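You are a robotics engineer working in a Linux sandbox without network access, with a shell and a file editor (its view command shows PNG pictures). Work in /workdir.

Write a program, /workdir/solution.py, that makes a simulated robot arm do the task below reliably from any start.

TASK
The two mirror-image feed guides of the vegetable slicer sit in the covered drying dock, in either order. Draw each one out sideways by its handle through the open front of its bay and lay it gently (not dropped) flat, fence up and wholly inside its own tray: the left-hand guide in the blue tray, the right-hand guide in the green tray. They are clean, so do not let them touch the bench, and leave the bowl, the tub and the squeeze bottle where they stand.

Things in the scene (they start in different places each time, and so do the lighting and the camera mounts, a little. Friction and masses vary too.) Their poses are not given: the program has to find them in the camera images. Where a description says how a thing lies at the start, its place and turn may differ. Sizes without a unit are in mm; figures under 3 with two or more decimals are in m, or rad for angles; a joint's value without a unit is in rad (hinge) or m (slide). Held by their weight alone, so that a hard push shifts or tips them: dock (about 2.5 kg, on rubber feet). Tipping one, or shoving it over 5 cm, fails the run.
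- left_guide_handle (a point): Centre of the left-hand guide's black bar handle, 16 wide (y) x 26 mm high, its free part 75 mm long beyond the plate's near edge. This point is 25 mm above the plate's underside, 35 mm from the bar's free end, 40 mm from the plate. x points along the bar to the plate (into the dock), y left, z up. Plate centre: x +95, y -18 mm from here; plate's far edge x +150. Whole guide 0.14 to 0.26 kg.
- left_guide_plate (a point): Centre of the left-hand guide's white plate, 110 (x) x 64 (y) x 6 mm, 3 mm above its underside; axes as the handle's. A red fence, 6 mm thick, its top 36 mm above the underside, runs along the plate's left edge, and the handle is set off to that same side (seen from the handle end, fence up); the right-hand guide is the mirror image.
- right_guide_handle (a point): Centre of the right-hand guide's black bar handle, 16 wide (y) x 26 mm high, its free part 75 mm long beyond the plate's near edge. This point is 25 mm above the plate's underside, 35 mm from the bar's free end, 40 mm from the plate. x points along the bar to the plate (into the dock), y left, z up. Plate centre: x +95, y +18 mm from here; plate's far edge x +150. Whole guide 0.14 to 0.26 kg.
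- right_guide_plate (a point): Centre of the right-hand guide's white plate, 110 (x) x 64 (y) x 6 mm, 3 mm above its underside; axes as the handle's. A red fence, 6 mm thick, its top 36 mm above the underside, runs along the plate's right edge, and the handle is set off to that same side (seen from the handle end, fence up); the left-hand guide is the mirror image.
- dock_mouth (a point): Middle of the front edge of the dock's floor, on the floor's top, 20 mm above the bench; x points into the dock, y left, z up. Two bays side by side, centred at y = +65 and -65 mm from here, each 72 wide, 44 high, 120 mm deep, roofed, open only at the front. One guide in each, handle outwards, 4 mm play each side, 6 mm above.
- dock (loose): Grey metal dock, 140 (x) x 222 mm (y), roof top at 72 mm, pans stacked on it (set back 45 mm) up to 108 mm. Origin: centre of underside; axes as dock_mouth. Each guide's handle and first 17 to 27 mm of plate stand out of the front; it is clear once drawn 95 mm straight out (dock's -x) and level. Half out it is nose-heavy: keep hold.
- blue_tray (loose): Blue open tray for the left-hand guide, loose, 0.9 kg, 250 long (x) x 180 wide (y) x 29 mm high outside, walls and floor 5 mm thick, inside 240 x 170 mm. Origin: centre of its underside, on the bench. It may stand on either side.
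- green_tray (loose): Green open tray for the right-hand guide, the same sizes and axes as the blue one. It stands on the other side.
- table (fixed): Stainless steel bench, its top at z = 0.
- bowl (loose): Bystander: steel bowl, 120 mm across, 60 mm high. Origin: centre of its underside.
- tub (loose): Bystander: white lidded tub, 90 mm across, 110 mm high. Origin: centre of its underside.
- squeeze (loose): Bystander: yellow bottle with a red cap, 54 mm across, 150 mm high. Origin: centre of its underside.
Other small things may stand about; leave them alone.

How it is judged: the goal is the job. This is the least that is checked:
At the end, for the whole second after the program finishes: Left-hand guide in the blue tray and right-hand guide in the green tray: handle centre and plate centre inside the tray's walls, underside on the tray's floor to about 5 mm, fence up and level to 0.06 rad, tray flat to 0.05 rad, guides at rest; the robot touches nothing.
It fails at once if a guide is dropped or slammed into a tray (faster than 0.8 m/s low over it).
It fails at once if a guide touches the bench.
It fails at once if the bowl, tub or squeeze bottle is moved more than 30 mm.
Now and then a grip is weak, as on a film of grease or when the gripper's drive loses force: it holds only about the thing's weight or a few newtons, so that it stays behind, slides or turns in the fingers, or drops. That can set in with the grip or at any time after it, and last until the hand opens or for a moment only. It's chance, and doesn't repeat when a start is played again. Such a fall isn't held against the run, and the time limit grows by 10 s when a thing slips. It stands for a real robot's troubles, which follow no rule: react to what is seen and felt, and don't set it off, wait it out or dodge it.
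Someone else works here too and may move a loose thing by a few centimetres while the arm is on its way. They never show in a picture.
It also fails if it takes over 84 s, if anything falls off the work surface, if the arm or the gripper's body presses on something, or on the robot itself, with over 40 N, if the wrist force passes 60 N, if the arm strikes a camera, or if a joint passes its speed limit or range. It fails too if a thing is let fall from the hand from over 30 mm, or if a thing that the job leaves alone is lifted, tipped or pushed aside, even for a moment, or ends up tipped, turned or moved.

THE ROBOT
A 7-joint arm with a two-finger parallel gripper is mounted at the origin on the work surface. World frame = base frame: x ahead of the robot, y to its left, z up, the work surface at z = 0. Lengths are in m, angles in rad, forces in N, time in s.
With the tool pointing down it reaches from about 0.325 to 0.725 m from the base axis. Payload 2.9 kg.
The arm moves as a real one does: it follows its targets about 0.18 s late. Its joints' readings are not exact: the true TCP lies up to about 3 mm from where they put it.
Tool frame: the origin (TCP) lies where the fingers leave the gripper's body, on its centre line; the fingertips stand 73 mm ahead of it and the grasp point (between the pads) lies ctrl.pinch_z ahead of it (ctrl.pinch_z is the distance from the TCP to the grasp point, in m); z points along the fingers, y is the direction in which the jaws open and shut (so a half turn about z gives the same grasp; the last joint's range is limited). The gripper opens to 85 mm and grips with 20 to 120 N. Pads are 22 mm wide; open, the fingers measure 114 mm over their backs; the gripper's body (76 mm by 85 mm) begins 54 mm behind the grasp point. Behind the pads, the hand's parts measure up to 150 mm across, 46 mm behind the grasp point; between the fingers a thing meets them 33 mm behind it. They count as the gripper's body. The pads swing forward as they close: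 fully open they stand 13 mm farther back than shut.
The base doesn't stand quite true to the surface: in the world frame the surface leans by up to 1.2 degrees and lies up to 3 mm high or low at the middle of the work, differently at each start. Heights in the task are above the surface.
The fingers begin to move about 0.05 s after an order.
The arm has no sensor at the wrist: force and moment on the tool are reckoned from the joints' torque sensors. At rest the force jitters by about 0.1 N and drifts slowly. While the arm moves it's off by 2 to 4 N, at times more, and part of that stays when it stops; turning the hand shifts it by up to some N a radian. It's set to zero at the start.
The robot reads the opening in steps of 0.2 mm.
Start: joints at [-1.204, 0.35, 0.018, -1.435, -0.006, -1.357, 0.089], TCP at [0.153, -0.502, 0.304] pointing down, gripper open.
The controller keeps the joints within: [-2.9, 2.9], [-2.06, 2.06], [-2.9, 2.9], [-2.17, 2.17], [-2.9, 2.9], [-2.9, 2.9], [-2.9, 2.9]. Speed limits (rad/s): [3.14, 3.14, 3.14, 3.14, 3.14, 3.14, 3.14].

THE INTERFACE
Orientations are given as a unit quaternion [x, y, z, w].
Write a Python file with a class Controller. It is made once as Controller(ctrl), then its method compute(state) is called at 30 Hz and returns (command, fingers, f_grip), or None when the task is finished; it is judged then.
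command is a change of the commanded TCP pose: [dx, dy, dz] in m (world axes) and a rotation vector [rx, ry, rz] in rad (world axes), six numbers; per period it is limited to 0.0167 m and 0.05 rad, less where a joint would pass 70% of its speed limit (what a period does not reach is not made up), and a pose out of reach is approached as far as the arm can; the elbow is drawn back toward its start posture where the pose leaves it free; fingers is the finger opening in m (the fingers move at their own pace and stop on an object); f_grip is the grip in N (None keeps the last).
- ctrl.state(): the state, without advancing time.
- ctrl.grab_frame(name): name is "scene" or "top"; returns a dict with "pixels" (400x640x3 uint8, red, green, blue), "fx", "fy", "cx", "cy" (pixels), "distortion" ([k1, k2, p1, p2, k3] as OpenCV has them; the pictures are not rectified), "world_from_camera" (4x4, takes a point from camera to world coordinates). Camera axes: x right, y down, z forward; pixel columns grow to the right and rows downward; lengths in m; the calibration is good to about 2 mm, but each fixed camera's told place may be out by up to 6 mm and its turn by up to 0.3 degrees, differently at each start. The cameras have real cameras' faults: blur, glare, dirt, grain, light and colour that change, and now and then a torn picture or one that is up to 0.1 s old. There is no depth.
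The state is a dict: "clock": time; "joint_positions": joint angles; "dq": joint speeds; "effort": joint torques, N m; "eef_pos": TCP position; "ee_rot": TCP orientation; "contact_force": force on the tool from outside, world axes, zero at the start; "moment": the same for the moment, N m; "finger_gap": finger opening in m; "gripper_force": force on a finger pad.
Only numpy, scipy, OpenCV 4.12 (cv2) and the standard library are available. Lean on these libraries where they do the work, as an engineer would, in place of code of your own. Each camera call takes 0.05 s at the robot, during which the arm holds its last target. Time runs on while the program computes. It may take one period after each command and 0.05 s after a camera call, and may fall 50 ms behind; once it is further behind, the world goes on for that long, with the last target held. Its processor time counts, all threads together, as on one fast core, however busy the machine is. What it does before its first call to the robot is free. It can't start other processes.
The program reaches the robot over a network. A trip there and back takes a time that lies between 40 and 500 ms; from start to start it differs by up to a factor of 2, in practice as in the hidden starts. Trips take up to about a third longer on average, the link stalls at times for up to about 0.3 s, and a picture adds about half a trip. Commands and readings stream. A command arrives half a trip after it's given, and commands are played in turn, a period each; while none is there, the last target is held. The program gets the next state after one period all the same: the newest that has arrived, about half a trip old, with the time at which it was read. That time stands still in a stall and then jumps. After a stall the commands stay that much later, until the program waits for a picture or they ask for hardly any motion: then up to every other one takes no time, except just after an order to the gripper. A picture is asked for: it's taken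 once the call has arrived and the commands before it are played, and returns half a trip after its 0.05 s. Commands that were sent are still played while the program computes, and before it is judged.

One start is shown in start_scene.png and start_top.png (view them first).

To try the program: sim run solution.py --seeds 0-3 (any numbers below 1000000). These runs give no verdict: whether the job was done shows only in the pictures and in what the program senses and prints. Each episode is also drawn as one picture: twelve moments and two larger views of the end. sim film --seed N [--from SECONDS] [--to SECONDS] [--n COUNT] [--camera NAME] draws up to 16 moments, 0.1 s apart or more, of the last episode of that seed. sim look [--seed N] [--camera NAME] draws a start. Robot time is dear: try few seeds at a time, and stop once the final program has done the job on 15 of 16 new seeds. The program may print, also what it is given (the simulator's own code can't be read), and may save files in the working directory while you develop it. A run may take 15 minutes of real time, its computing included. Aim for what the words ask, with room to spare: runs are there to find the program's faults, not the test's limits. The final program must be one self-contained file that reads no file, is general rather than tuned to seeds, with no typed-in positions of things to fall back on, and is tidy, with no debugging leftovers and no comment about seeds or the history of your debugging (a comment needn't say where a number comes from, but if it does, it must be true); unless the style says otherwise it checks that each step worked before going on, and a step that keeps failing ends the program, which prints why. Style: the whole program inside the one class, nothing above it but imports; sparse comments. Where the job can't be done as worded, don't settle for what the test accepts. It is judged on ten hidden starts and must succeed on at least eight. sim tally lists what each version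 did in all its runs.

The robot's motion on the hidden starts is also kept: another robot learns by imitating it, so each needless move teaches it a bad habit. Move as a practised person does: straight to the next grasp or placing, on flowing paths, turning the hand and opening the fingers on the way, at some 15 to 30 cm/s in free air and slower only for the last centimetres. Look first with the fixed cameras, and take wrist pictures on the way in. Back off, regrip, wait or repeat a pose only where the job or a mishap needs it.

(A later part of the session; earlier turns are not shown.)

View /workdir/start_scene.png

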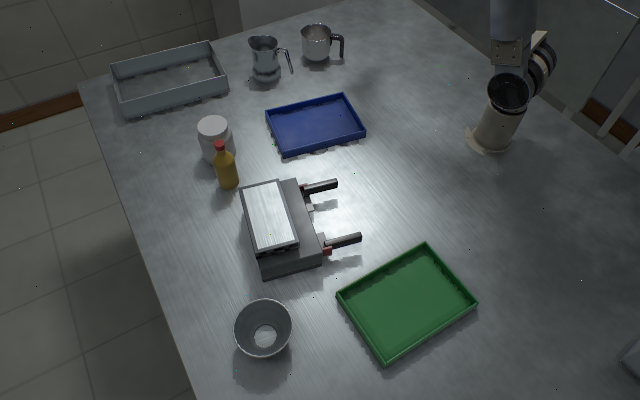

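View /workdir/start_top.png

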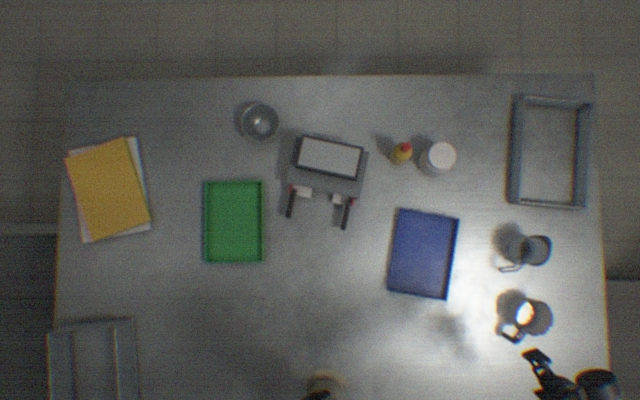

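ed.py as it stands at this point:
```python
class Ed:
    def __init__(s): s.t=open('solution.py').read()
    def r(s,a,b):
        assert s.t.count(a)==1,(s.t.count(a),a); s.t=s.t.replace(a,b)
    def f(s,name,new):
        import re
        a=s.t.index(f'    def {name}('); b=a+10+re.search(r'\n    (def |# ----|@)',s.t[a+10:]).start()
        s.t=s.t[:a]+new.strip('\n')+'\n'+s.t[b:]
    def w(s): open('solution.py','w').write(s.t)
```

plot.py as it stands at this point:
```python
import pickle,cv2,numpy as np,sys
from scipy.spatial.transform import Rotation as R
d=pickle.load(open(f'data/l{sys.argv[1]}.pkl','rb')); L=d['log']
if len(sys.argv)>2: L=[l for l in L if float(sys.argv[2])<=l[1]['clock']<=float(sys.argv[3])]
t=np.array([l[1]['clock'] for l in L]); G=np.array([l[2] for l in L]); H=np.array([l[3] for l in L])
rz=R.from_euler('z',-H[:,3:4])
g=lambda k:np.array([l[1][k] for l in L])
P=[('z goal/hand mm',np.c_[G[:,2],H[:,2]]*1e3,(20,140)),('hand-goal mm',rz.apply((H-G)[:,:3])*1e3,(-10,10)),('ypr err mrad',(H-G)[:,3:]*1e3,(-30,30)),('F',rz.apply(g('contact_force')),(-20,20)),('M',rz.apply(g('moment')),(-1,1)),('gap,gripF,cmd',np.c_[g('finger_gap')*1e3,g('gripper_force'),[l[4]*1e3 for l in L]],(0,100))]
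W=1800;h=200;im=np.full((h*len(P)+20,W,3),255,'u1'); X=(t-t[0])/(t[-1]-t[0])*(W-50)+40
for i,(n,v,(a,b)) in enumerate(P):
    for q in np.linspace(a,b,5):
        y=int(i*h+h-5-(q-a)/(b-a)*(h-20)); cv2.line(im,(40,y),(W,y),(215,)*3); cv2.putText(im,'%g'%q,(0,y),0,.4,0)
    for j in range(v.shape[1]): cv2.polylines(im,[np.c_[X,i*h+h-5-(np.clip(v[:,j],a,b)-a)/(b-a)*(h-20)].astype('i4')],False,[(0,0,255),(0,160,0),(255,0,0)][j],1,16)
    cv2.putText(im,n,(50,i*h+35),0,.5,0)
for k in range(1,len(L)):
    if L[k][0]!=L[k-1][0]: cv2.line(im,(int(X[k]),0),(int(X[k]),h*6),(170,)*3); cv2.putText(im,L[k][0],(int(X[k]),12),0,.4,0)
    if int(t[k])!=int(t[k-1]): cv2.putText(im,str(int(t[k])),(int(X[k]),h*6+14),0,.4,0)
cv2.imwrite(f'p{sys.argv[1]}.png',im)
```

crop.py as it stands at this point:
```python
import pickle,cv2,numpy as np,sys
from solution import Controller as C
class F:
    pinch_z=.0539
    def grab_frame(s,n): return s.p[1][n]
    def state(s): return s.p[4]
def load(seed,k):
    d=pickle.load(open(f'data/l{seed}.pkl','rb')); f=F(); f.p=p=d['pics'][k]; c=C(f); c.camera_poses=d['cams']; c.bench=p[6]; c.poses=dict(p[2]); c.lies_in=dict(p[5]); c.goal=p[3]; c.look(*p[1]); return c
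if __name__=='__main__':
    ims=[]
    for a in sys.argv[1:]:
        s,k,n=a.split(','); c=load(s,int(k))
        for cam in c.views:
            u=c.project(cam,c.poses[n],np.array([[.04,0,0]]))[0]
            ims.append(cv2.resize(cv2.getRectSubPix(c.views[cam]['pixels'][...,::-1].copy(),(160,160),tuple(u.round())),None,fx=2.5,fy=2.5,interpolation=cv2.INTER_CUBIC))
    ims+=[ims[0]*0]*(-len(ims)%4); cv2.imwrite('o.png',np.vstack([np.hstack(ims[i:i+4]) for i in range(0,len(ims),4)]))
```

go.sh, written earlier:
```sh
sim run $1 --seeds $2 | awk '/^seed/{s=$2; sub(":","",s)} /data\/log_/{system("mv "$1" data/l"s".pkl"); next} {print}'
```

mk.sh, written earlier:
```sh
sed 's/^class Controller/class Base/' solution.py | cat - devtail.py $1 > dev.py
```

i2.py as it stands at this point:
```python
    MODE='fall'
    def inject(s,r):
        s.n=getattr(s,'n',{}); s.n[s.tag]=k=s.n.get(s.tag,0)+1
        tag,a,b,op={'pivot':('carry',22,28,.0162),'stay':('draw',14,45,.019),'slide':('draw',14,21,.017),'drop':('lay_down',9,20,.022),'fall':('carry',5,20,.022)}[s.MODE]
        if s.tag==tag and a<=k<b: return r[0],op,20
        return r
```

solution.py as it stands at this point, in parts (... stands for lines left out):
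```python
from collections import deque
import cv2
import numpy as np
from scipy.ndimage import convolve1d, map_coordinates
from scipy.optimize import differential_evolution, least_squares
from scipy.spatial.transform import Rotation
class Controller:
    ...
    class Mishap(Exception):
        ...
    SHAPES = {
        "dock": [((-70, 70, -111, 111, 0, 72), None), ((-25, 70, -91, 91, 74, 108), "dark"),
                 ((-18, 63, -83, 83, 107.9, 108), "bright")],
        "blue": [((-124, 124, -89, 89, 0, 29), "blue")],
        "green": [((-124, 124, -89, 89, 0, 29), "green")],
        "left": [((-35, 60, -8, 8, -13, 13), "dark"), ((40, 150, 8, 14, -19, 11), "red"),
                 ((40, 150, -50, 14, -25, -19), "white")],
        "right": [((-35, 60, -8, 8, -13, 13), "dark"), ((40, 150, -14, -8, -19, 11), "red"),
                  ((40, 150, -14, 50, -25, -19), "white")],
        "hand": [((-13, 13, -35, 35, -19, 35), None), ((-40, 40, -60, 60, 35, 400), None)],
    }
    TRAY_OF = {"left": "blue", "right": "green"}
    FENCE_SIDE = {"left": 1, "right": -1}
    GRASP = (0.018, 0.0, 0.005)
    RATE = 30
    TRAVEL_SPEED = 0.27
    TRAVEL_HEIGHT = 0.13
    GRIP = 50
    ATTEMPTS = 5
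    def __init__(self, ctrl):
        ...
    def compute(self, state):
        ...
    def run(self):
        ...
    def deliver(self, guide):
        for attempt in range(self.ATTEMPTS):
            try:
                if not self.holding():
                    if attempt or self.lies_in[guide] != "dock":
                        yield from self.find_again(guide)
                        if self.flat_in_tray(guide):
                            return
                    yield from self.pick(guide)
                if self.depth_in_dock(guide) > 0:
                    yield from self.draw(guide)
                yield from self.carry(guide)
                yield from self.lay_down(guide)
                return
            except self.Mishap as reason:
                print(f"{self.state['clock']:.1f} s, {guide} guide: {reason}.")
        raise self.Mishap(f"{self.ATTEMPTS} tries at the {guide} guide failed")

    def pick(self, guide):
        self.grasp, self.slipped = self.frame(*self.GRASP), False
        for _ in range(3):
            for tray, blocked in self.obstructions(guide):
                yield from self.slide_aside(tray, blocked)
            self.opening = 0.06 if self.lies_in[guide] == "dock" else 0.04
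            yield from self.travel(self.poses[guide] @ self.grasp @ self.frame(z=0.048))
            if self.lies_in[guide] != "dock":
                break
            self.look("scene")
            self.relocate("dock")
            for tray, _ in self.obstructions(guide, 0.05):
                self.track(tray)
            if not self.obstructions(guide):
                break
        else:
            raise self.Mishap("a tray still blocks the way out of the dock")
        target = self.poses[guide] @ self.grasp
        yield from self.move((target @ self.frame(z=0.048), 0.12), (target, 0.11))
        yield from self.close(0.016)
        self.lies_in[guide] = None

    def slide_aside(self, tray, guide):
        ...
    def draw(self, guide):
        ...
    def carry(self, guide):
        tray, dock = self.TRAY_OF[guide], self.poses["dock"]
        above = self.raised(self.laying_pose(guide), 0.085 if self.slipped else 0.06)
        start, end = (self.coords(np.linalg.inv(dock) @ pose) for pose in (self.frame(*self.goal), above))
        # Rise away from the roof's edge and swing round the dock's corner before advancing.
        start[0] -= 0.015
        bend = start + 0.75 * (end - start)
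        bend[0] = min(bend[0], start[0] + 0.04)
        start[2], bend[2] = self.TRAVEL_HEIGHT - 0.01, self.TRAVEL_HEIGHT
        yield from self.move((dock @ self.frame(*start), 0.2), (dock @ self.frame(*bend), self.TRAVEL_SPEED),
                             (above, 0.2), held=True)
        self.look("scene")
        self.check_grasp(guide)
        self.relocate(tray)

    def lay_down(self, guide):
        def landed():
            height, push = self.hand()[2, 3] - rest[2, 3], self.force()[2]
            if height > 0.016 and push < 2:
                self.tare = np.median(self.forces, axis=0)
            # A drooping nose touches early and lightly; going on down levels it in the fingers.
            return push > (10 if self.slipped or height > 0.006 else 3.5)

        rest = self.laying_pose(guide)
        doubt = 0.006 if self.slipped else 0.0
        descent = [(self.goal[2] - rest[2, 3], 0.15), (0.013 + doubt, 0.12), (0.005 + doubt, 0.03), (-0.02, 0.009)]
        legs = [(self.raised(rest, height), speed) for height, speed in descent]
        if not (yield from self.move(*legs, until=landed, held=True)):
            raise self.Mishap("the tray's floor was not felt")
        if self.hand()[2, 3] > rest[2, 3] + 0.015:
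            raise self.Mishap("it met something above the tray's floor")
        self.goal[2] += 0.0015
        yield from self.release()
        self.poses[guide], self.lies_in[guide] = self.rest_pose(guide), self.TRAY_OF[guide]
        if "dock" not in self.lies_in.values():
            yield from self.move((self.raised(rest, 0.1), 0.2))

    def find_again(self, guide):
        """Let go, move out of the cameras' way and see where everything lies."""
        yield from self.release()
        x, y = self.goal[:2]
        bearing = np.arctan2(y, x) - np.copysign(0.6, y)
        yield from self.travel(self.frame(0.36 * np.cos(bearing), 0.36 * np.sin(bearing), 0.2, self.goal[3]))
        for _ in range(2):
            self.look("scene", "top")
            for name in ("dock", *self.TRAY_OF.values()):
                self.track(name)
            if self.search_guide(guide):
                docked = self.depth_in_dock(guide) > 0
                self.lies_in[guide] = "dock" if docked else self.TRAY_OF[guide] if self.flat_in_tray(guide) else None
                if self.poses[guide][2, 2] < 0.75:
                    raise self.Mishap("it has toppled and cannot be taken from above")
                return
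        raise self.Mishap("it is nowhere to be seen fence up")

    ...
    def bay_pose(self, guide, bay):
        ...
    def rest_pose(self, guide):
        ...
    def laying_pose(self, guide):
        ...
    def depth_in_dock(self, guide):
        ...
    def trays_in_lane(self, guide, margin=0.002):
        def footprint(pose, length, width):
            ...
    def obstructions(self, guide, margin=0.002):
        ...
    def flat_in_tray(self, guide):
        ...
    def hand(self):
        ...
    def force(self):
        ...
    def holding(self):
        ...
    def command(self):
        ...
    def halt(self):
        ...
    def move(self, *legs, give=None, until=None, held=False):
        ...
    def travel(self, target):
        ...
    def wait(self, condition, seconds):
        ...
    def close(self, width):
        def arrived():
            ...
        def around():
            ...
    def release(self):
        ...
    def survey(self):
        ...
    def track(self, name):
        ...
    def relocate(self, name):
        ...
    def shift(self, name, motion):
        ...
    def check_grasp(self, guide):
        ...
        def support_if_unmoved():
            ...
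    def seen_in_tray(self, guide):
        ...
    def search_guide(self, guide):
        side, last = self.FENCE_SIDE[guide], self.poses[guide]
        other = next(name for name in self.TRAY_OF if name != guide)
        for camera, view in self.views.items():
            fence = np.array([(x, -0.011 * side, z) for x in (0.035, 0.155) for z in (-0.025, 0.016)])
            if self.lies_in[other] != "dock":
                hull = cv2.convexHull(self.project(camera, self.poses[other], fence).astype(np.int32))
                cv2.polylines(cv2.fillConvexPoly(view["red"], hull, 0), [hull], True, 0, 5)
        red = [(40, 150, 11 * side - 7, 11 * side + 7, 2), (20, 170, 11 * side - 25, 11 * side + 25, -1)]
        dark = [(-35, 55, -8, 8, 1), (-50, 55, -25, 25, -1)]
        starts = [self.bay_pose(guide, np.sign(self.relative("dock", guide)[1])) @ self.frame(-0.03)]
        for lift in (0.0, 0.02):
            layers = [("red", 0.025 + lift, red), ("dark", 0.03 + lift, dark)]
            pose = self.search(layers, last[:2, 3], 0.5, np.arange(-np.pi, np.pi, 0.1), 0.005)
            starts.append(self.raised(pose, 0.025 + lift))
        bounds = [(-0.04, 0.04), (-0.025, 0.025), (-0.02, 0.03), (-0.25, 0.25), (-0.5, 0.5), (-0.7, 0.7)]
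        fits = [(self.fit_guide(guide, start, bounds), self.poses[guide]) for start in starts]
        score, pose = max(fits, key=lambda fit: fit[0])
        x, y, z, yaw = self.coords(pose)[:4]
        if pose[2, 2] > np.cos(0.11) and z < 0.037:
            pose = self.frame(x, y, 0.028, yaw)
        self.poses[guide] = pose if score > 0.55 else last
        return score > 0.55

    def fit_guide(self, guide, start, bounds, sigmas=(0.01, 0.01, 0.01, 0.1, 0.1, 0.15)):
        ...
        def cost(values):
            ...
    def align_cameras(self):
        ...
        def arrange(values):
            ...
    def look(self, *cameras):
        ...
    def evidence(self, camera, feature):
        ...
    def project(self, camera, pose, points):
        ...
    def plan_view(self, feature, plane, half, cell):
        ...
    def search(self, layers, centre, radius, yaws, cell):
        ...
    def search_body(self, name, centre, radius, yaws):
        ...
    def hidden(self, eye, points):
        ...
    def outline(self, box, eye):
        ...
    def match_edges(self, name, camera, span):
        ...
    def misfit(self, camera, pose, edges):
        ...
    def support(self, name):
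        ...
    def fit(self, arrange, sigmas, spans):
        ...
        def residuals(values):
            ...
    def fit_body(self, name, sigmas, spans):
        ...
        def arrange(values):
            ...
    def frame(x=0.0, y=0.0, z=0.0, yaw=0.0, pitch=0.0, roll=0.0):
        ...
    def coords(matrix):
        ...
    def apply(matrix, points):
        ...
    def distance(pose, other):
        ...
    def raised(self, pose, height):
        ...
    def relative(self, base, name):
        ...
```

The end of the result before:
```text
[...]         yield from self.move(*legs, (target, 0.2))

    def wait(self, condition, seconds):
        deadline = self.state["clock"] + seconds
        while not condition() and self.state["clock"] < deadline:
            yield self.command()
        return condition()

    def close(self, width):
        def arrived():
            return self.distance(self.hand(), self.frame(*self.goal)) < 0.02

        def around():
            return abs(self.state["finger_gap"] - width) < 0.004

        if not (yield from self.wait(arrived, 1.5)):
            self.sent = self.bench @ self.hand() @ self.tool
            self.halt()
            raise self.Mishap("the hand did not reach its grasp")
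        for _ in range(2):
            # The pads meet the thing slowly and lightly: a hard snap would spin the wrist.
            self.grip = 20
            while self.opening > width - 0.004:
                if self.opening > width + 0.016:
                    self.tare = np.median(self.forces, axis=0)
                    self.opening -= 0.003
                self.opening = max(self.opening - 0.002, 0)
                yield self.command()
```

```bash
cd /workdir; python3 - <<'E'
from ed import Ed
e=Ed()
e.r('''        above = self.raised(self.laying_pose(guide), 0.085 if self.slipped else 0.06)
''','''        droop = 0.035 if self.slipped else 0.0
        above = self.raised(self.laying_pose(guide), 0.06 + droop)
''')
e.r("self.TRAVEL_HEIGHT - 0.01, self.TRAVEL_HEIGHT\n","self.TRAVEL_HEIGHT + droop - 0.01, self.TRAVEL_HEIGHT + droop\n")
e.r("(0.013 + doubt, 0.12), (0.005 + doubt, 0.03)","(0.014 + doubt, 0.12), (0.006 + doubt, 0.03)")
e.r('''        x, y, z, yaw = self.coords(pose)[:4]
        if pose[2, 2] > np.cos(0.11) and z < 0.037:
            pose = self.frame(x, y, 0.028, yaw)
''','''        x, y, z, yaw = self.coords(pose)[:4]
        if pose[2, 2] > np.cos(0.1):  # The cameras cannot tell so slight a tilt from lying flat.
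            pose = self.frame(x, y, 0.028 if z < 0.037 else z, yaw)
''')
e.w()
E
sed -i "s/'pivot':('carry',22,28,.0162)/'pivot':('carry',30,32,.0162),'p3':('carry',30,33,.0162)/" inj.py
for m in pivot:35 p3:36; do sed "s/XX/${m%:*}/" inj.py > i2.py; sh mk.sh i2.py; echo == $m; sh go.sh dev.py ${m#*:}; done
```

```text
== pivot:35
seed 35: ran (24.24 s, 0.57 s of it while the program computed)
  : {'wrist_N': 29.29, 'joint_speed': 0.45}; upsets: ['blue_tray was moved 22 mm at 1.6 s']
  printed:
      halt z 40.9
      halt z 33.3
     22.7 lay_down left 0.64 [ -1.  -5.   1.   1.   4. -13.]
    Done: both guides lie in their trays.
    {'travel': 4, 'pick': 3, 'close': 3, 'draw': 12, 'carry': 8, 'lay_down': 8, 'release': 31, 'run': 2} 8 looks; min grip 0
    end [array([-0.059,  0.013,  0.031,  0.001,  0.004, -0.013]), array([-0.054, -0.017,  0.031,  0.024, -0.01 , -0.007])] trim [-0.743  5.36   1.084]
1 run
== p3:36
seed 36: stopped at 12.97 s: the force at the wrist passed 60 N (12.97 s, 0.89 s of it while the program computed)
  : {'wrist_N': 67.62, 'joint_speed': 0.41}
  printed:
    7.8 s, left guide: it slipped out of the fingers.
     10.4 travel left 0.45 [  2. -11.   8.  94.  70. 227.]
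     10.4 travel left 0.60 [  1.  -2.   6. -21. -18.  61.]
     10.4 travel left 0.35 [  14.   17.   -5. -145.   79.  129.]
1 run
```

```bash
cd /workdir; cp pics/$(ls -t pics | head -1) o.png; python3 plot.py 35
```

View /workdir/o.png

View /workdir/p35.png

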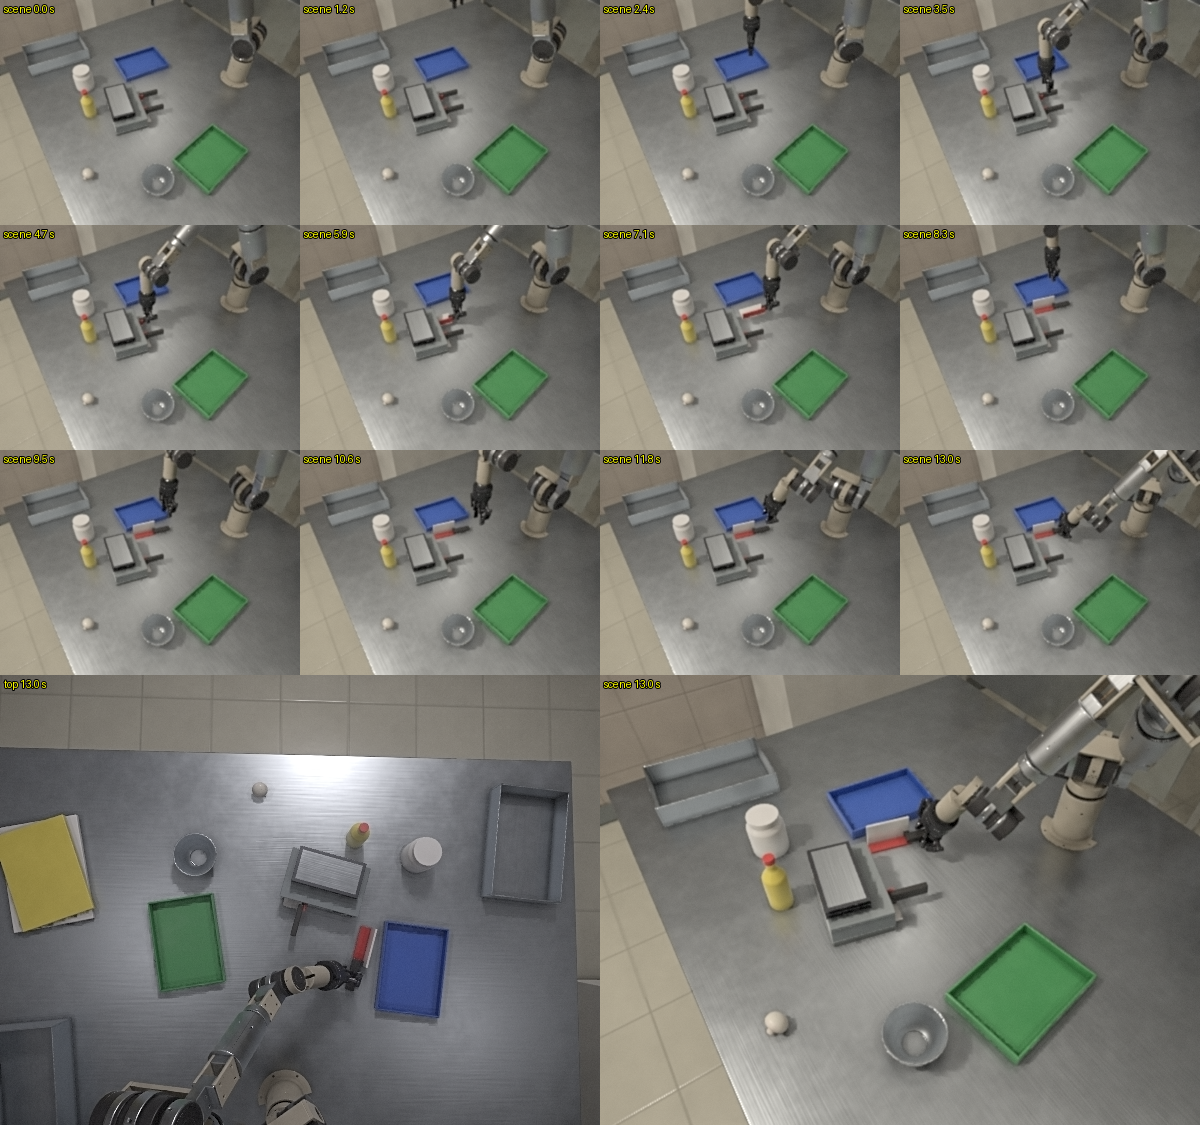

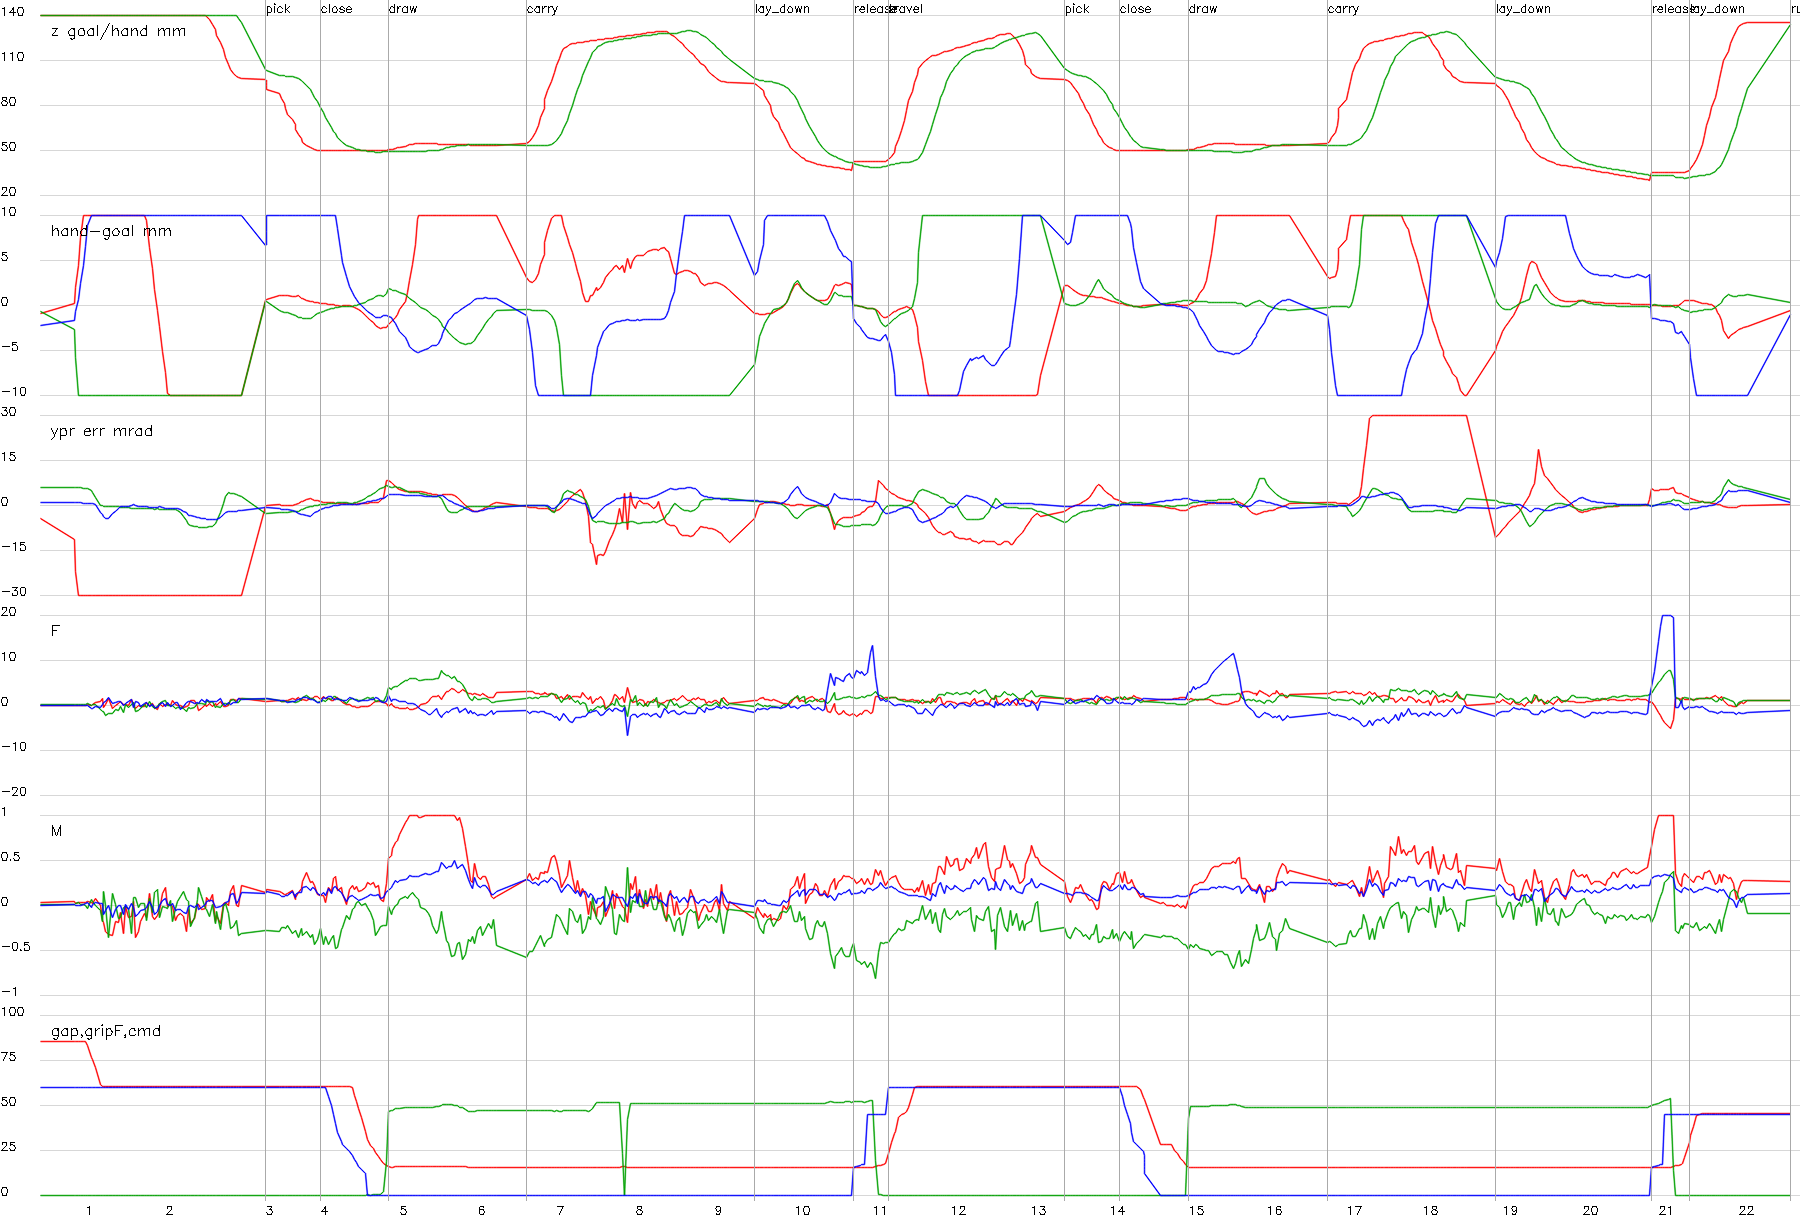

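```bash
cd /workdir; python3 - <<'E'
from ed import Ed
e=Ed()
e.r('''                if self.poses[guide][2, 2] < 0.75:
                    raise self.Mishap("it has toppled and cannot be taken from above")
''','')
e.r("it is nowhere to be seen fence up","it is nowhere to be seen")
e.r('''                            return
                    yield from self.pick''','''                            return
                        if self.poses[guide][2, 2] < np.cos(0.5):
                            failure = "has toppled and cannot be taken from above"
                            break
                    yield from self.pick''')
e.r('''        for attempt in range(self.ATTEMPTS):''','''        failure = f"is not in its tray after {self.ATTEMPTS} tries"
        for attempt in range(self.ATTEMPTS):''')
e.r('f"{self.ATTEMPTS} tries at the {guide} guide failed"','f"the {guide} guide {failure}"')
e.r('''            starts.append(self.raised(pose, 0.025 + lift))
''','''            starts.append(self.raised(pose, 0.025 + lift))
        starts.append(starts[1] @ self.frame(z=-0.011, roll=-side * np.pi / 2))
''')
e.r('''        yield from self.move((target @ self.frame(z=0.048), 0.12), (target, 0.11))
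''','''        last_speed = 0.11 if self.lies_in[guide] == "dock" else 0.02
        yield from self.move((target @ self.frame(z=0.048), 0.12), (target @ self.frame(z=0.026), 0.11),
                             (target, last_speed))
''')
e.w()
E
sed "s/XX/p3/" inj.py > i2.py; sh mk.sh i2.py; sh go.sh dev.py 36; sim run solution.py --seeds 100-115 | sed 's/peaks (.*limit)//' | grep -v 'printed:'
```

```text
seed 36: ran (24.14 s, 5.48 s of it while the program computed)
  : {'wrist_N': 2.54, 'joint_speed': 0.39}
  printed:
    7.8 s, left guide: it slipped out of the fingers.
     10.4 travel left 0.36 [ 6. -5. -2. 10. 71.  8.]
     10.4 travel left 0.26 [   2.   -6.   -2.  -72.   21. -239.]
     10.4 travel left 0.28 [ -9.   4.   4. -71. -27.  71.]
     10.4 travel left 0.34 [  4.   0.  -2. -52.  50. -72.]
     11.4 travel left 0.27 [  9.  -6. -14.  91. -12. -91.]
     11.4 travel left 0.36 [   1.    2.    1. -225.  -21.   53.]
     11.4 travel left 0.29 [  10.    1.   -6.    3. -101. -105.]
     11.4 travel left 0.35 [  10.   -1.   -0.  -42.   16. -142.]
    11.4 s, left guide: it is nowhere to be seen.
     13.9 travel left 0.26 [ 11.  -7. -11.  38.  30. -39.]
     13.9 travel left 0.28 [   2.    1.   -3.  -91.    2. -243.]
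     13.9 travel left 0.28 [   4.   -6.   -1.    8.   -3. -160.]
     13.9 travel left 0.37 [  10.    1.   -3.  -69.   22. -133.]
     15.0 travel left 0.30 [   7.   -7.  -13.   48.   -3. -124.]
     15.0 travel left 0.27 [   1.    2.   -2.  -99.   14. -183.]
     15.0 travel left 0.27 [   3.   -0.   15.  -22.   79. -104.]
     15.0 travel left 0.34 [  10.   -2.    2.  -41.   24. -121.]
    15.0 s, left guide: it is nowhere to be seen.
     17.4 travel left 0.27 [   1.   -1.    4.  -30.  -55. -117.]
     17.4 travel left 0.28 [   1.    2.   -3. -126.   -7. -221.]
     17.4 travel left 0.38 [  -9.   -5.    9.   53.   37. -132.]
     17.4 travel left 0.46 [ -5. -17.   4. -56.  14. -32.]
     18.5 travel left 0.14 [ 13.  -6.  -7.  20.  33. -73.]
     18.5 travel left 0.34 [   0.   -1.   -1. -218.  -42.  134.]
     18.5 travel left 0.33 [   8.   -0.   -8.   10.  -74. -169.]
     18.5 travel left 0.43 [ -5.  -9.   7.  99.  19. 386.]
    18.5 s, left guide: it is nowhere to be seen.
     21.0 travel left 0.26 [  5.  -7. -14. 100. -16. -18.]
     21.0 travel left 0.28 [   1.    2.   -2. -103.   18. -182.]
     21.0 travel left 0.30 [  6.  -6.  -6.  20. -36. -77.]
     21.0 travel left 0.36 [   7.   -1.    2.  -62.   94. -113.]
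     22.1 travel left 0.34 [   6.   -4.   -2.  -57.   64. -166.]
     22.1 travel left 0.29 [   2.   -0.   -3.  -76.    5. -236.]
     22.1 travel left 0.29 [  3.  -1.  15. -40.  76. -82.]
     22.1 travel left 0.35 [   6.   -0.   -2.  -56.   44. -130.]
    22.1 s, left guide: it is nowhere to be seen.
    Stopped: the left guide is not in its tray after 5 tries.
    {'travel': 4, 'pick': 3, 'close': 3, 'draw': 4, 'carry': 6, 'release': 3, 'run': 1} 11 looks; min grip 0
    end [array([-0.029,  0.264,  0.048, -0.137,  0.   ,  0.   ]), array([ 0.005, -0.309,  0.045, -0.423,  0.   ,  0.   ])] trim [-0.   -0.   -0.02]
1 run
seed 100: ran (22.95 s, 0.45 s of it while the program computed)
  : {'wrist_N': 13.75, 'joint_speed': 0.29}
    Done: both guides lie in their trays.
seed 101: ran (24.26 s, 0.52 s of it while the program computed)
  : {'wrist_N': 12.47, 'joint_speed': 0.31}
    Done: both guides lie in their trays.
seed 102: ran (24.12 s, 0.47 s of it while the program computed)
  : {'wrist_N': 28.21, 'joint_speed': 0.27}; upsets: ['blue_tray was moved 26 mm at 1.7 s']
    Done: both guides lie in their trays.
seed 103: ran (24.2 s, 0.5 s of it while the program computed)
  : {'wrist_N': 9.0, 'joint_speed': 0.34}; upsets: ['blue_tray was moved 18 mm at 2.2 s']
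    Done: both guides lie in their trays.
seed 104: ran (22.06 s, 0.54 s of it while the program computed)
  : {'wrist_N': 10.16, 'joint_speed': 0.38}
    Done: both guides lie in their trays.
seed 105: ran (22.84 s, 0.48 s of it while the program computed)
  : {'wrist_N': 15.06, 'joint_speed': 0.36}; upsets: ['blue_tray was moved 29 mm at 2.3 s']
    Done: both guides lie in their trays.
seed 106: ran (24.22 s, 0.52 s of it while the program computed)
  : {'wrist_N': 31.47, 'joint_speed': 0.43}
    Done: both guides lie in their trays.
seed 107: ran (23.47 s, 0.7 s of it while the program computed)
  : {'wrist_N': 14.85, 'joint_speed': 0.55}
    Done: both guides lie in their trays.
seed 108: ran (22.98 s, 0.46 s of it while the program computed)
  : {'wrist_N': 16.62, 'joint_speed': 0.55}; upsets: ['blue_tray was moved 27 mm at 7.2 s']
    Done: both guides lie in their trays.
seed 109: ran (25.08 s, 0.44 s of it while the program computed)
  : {'wrist_N': 21.72, 'joint_speed': 0.38}
    Done: both guides lie in their trays.
seed 110: ran (23.41 s, 0.4 s of it while the program computed)
  : {'wrist_N': 15.94, 'joint_speed': 0.35}
    Done: both guides lie in their trays.
seed 111: ran (24.73 s, 0.53 s of it while the program computed)
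  : {'wrist_N': 15.76, 'joint_speed': 0.51}
    Done: both guides lie in their trays.
seed 112: ran (32.62 s, 1.13 s of it while the program computed)
  : {'wrist_N': 13.59, 'joint_speed': 0.32}
    18.1 s, left guide: it slipped out of the fingers.
    Done: both guides lie in their trays.
seed 113: ran (23.22 s, 0.46 s of it while the program computed)
  : {'wrist_N': 24.59, 'joint_speed': 0.3}
    Done: both guides lie in their trays.
seed 114: ran (23.23 s, 0.41 s of it while the program computed)
  : {'wrist_N': 16.8, 'joint_speed': 0.3}
    Done: both guides lie in their trays.
seed 115: ran (24.27 s, 0.44 s of it while the program computed)
  : {'wrist_N': 20.64, 'joint_speed': 0.54}
    Done: both guides lie in their trays.
seed 100 drawn, picture: /workdir/pics/film_70_100.png
seed 101 drawn, picture: /workdir/pics/film_70_101.png
seed 102 drawn, picture: /workdir/pics/film_70_102.png
seed 103 drawn, picture: /workdir/pics/film_70_103.png
seed 104 drawn, picture: /workdir/pics/film_70_104.png
seed 105 drawn, picture: /workdir/pics/film_70_105.png
seed 106 drawn, picture: /workdir/pics/film_70_106.png
seed 107 drawn, picture: /workdir/pics/film_70_107.png
seed 108 drawn, picture: /workdir/pics/film_70_108.png
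seed 109 drawn, picture: /workdir/pics/film_70_109.png
seed 110 drawn, picture: /workdir/pics/film_70_110.png
seed 111 drawn, picture: /workdir/pics/film_70_111.png
seed 112 drawn, picture: /workdir/pics/film_70_112.png
seed 113 drawn, picture: /workdir/pics/film_70_113.png
seed 114 drawn, picture: /workdir/pics/film_70_114.png
seed 115 drawn, picture: /workdir/pics/film_70_115.png
16 run
```

```bash
cd /workdir; python3 - <<'E'
import cv2,numpy as np
im=[cv2.imread(f'pics/film_70_{s}.png')[715:,700:1180] for s in range(100,116)]
cv2.imwrite('m.png',np.vstack([np.hstack(im[i:i+4]) for i in range(0,16,4)]))
E
python3 crop.py 36,3,left 36,5,left
```

View /workdir/m.png

View /workdir/pics/film_70_112.png

View /workdir/o.png

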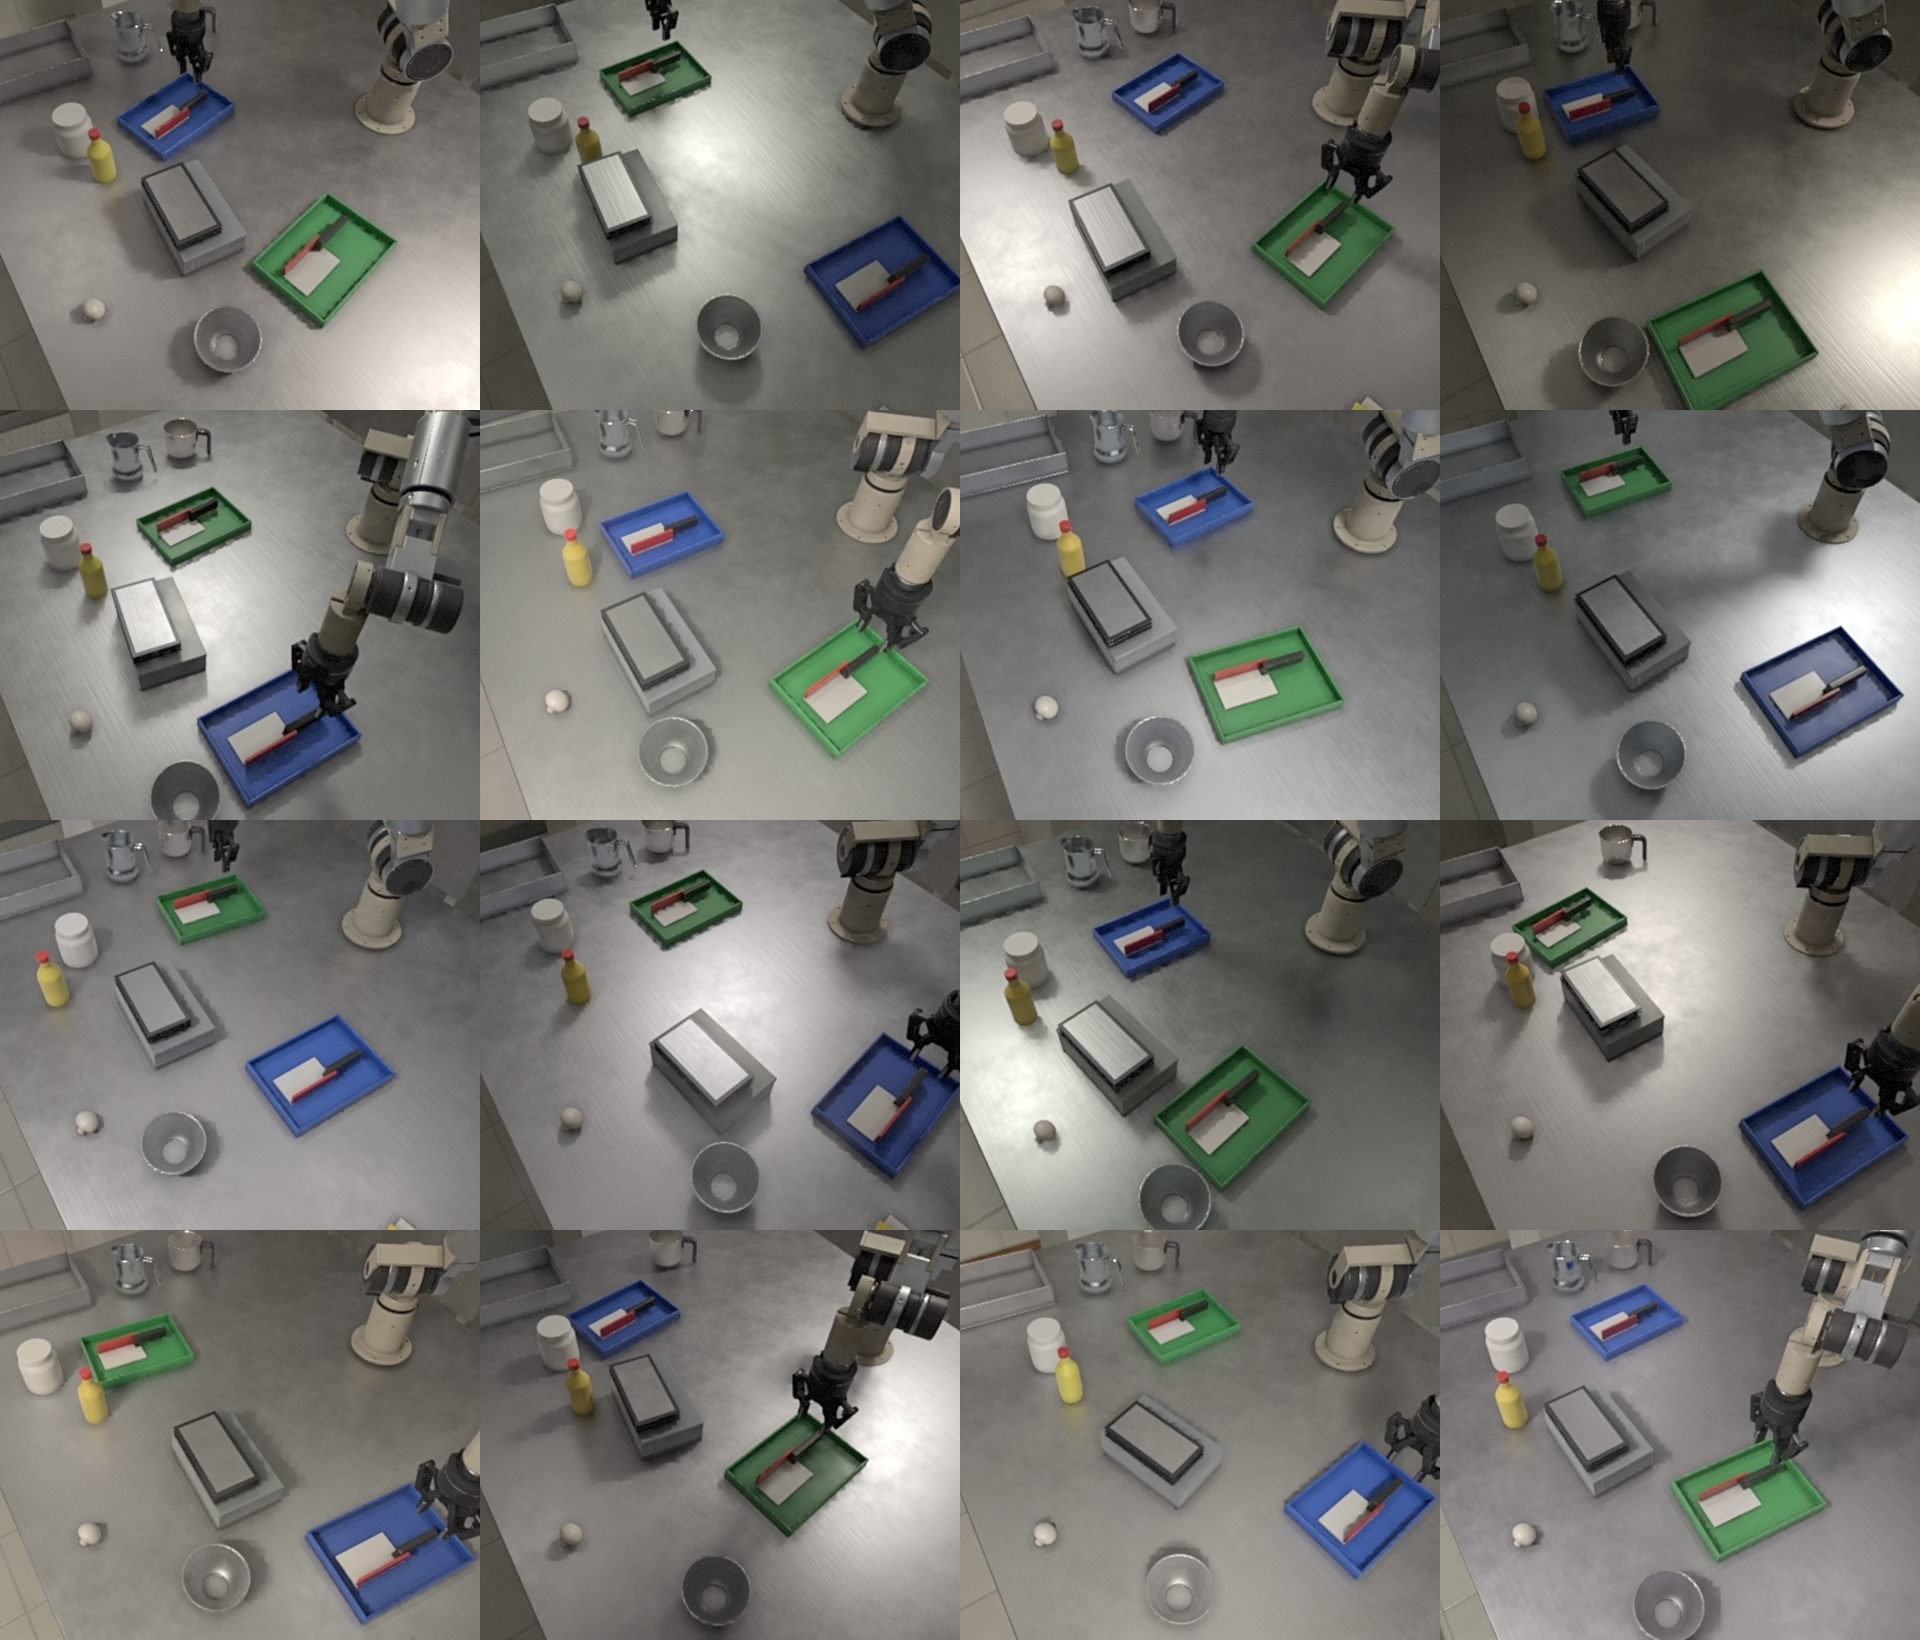

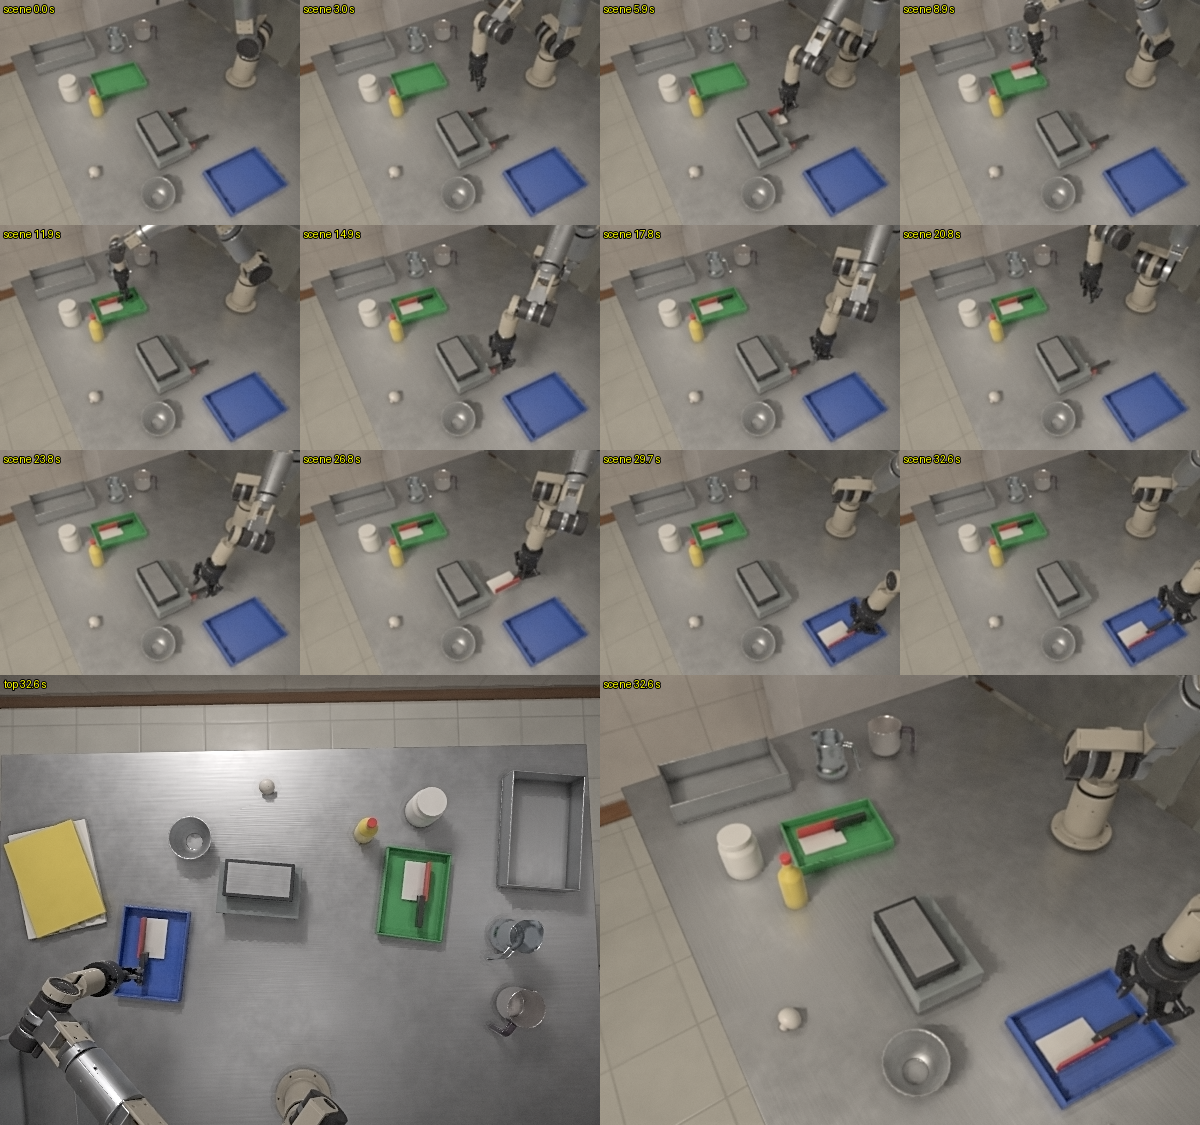

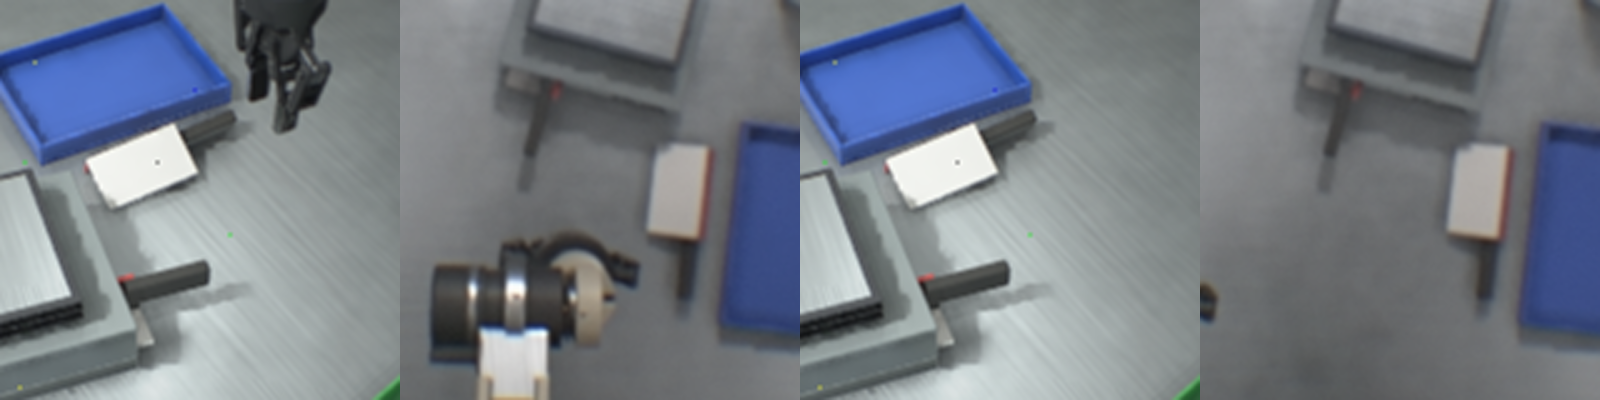

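```bash
cd /workdir; sim tally; wc -l solution.py; awk 'length>120' solution.py; grep -nE '^\S|seed|pickle|open\(|print\(|#' solution.py; mkdir -p dev; mv cap.py crop.py dev.py devtail.py ed.py i2.py inj.py mont*.py ov.py plot.py t?.py try1.py vis.py *.sh m*.png o.png p[0-9]*.png data dev/; ls
```

```text
versions 1-2: 24 runs
version 3, try1.py: 3 runs, on seeds 1-3; peak wrist force 54 N, highest fall 0 mm, largest shift of a thing to be left alone 0 mm
version 4, dev.py: 6 runs, on seeds 2-6,19; peak wrist force 41 N, highest fall 2 mm, largest shift of a thing to be left alone 0 mm
version 5, dev.py: 13 runs, on seeds 7-19; peak wrist force 22 N, highest fall 1 mm, largest shift of a thing to be left alone 0 mm
version 6, dev.py: 1 runs, on seeds 30; peak wrist force 12 N, highest fall 45 mm, largest shift of a thing to be left alone 0 mm
version 7, dev.py: 1 runs, on seeds 31; peak wrist force 21 N, highest fall 0 mm, largest shift of a thing to be left alone 0 mm
version 8, dev.py: 1 runs, on seeds 32; peak wrist force 13 N, highest fall 0 mm, largest shift of a thing to be left alone 0 mm
version 9, dev.py: 1 runs, on seeds 33; peak wrist force 9 N, highest fall 47 mm, largest shift of a thing to be left alone 0 mm
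version 10, dev.py: 1 runs, on seeds 34; peak wrist force 33 N, highest fall 11 mm, largest shift of a thing to be left alone 0 mm
version 11, dev.py: 1 runs, on seeds 35; peak wrist force 29 N, highest fall 0 mm, largest shift of a thing to be left alone 0 mm
version 12, dev.py: 1 runs, on seeds 36; peak wrist force 68 N, highest fall 39 mm, largest shift of a thing to be left alone 0 mm
version 13, dev.py: 1 runs, on seeds 36; peak wrist force 2 N, highest fall 35 mm, largest shift of a thing to be left alone 0 mm
version 14, solution.py as it stands: 16 runs, on seeds 100-115; peak wrist force 32 N, highest fall 0 mm, largest shift of a thing to be left alone 0 mm
705 solution.py
1:from collections import deque
3:import cv2
4:import numpy as np
5:from scipy.ndimage import convolve1d, map_coordinates
6:from scipy.optimize import differential_evolution, least_squares
7:from scipy.spatial.transform import Rotation
10:class Controller:
20:    # Boxes in mm (x0, x1, y0, y1, z0, z1), each with the image feature that marks it.
46:        # Commands add to the arm's nominal start pose, not to the sagged one it reports.
65:    # ---- the job ----
78:                    print("Done: both guides lie in their trays.")
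82:            print(f"Stopped: {reason}.")
103:                print(f"{self.state['clock']:.1f} s, {guide} guide: {reason}.")
147:            print(f"{self.state['clock']:.1f} s, {tray} tray: {reason}.")
167:        # Rise away from the roof's edge and swing round the dock's corner before advancing.
183:            # A drooping nose touches early and lightly; going on down levels it in the fingers.
216:    # ---- layout ----
235:        def footprint(pose, length, width):
242:        lane = footprint(middle, 0.106 + 2 * margin, 0.064 + 2 * margin)
244:                if cv2.rotatedRectangleIntersection(lane, footprint(self.poses[tray], 0.25, 0.18))[0]]
257:    # ---- motion ----
308:                # Steady contact means the bench frame is a little off, so that is what yields.
343:            # The pads meet the thing slowly and lightly: a hard snap would spin the wrist.
369:    # ---- finding things ----
461:        if pose[2, 2] > np.cos(0.1):  # The cameras cannot tell so slight a tilt from lying flat.
507:    # ---- image matching ----
632:                drop = np.maximum(drop, -0.5 * drop)  # Glare on the bench can outshine the plate.
680:    # ---- geometry ----
dev
pics
solution.py
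start_scene.png
start_top.png
```

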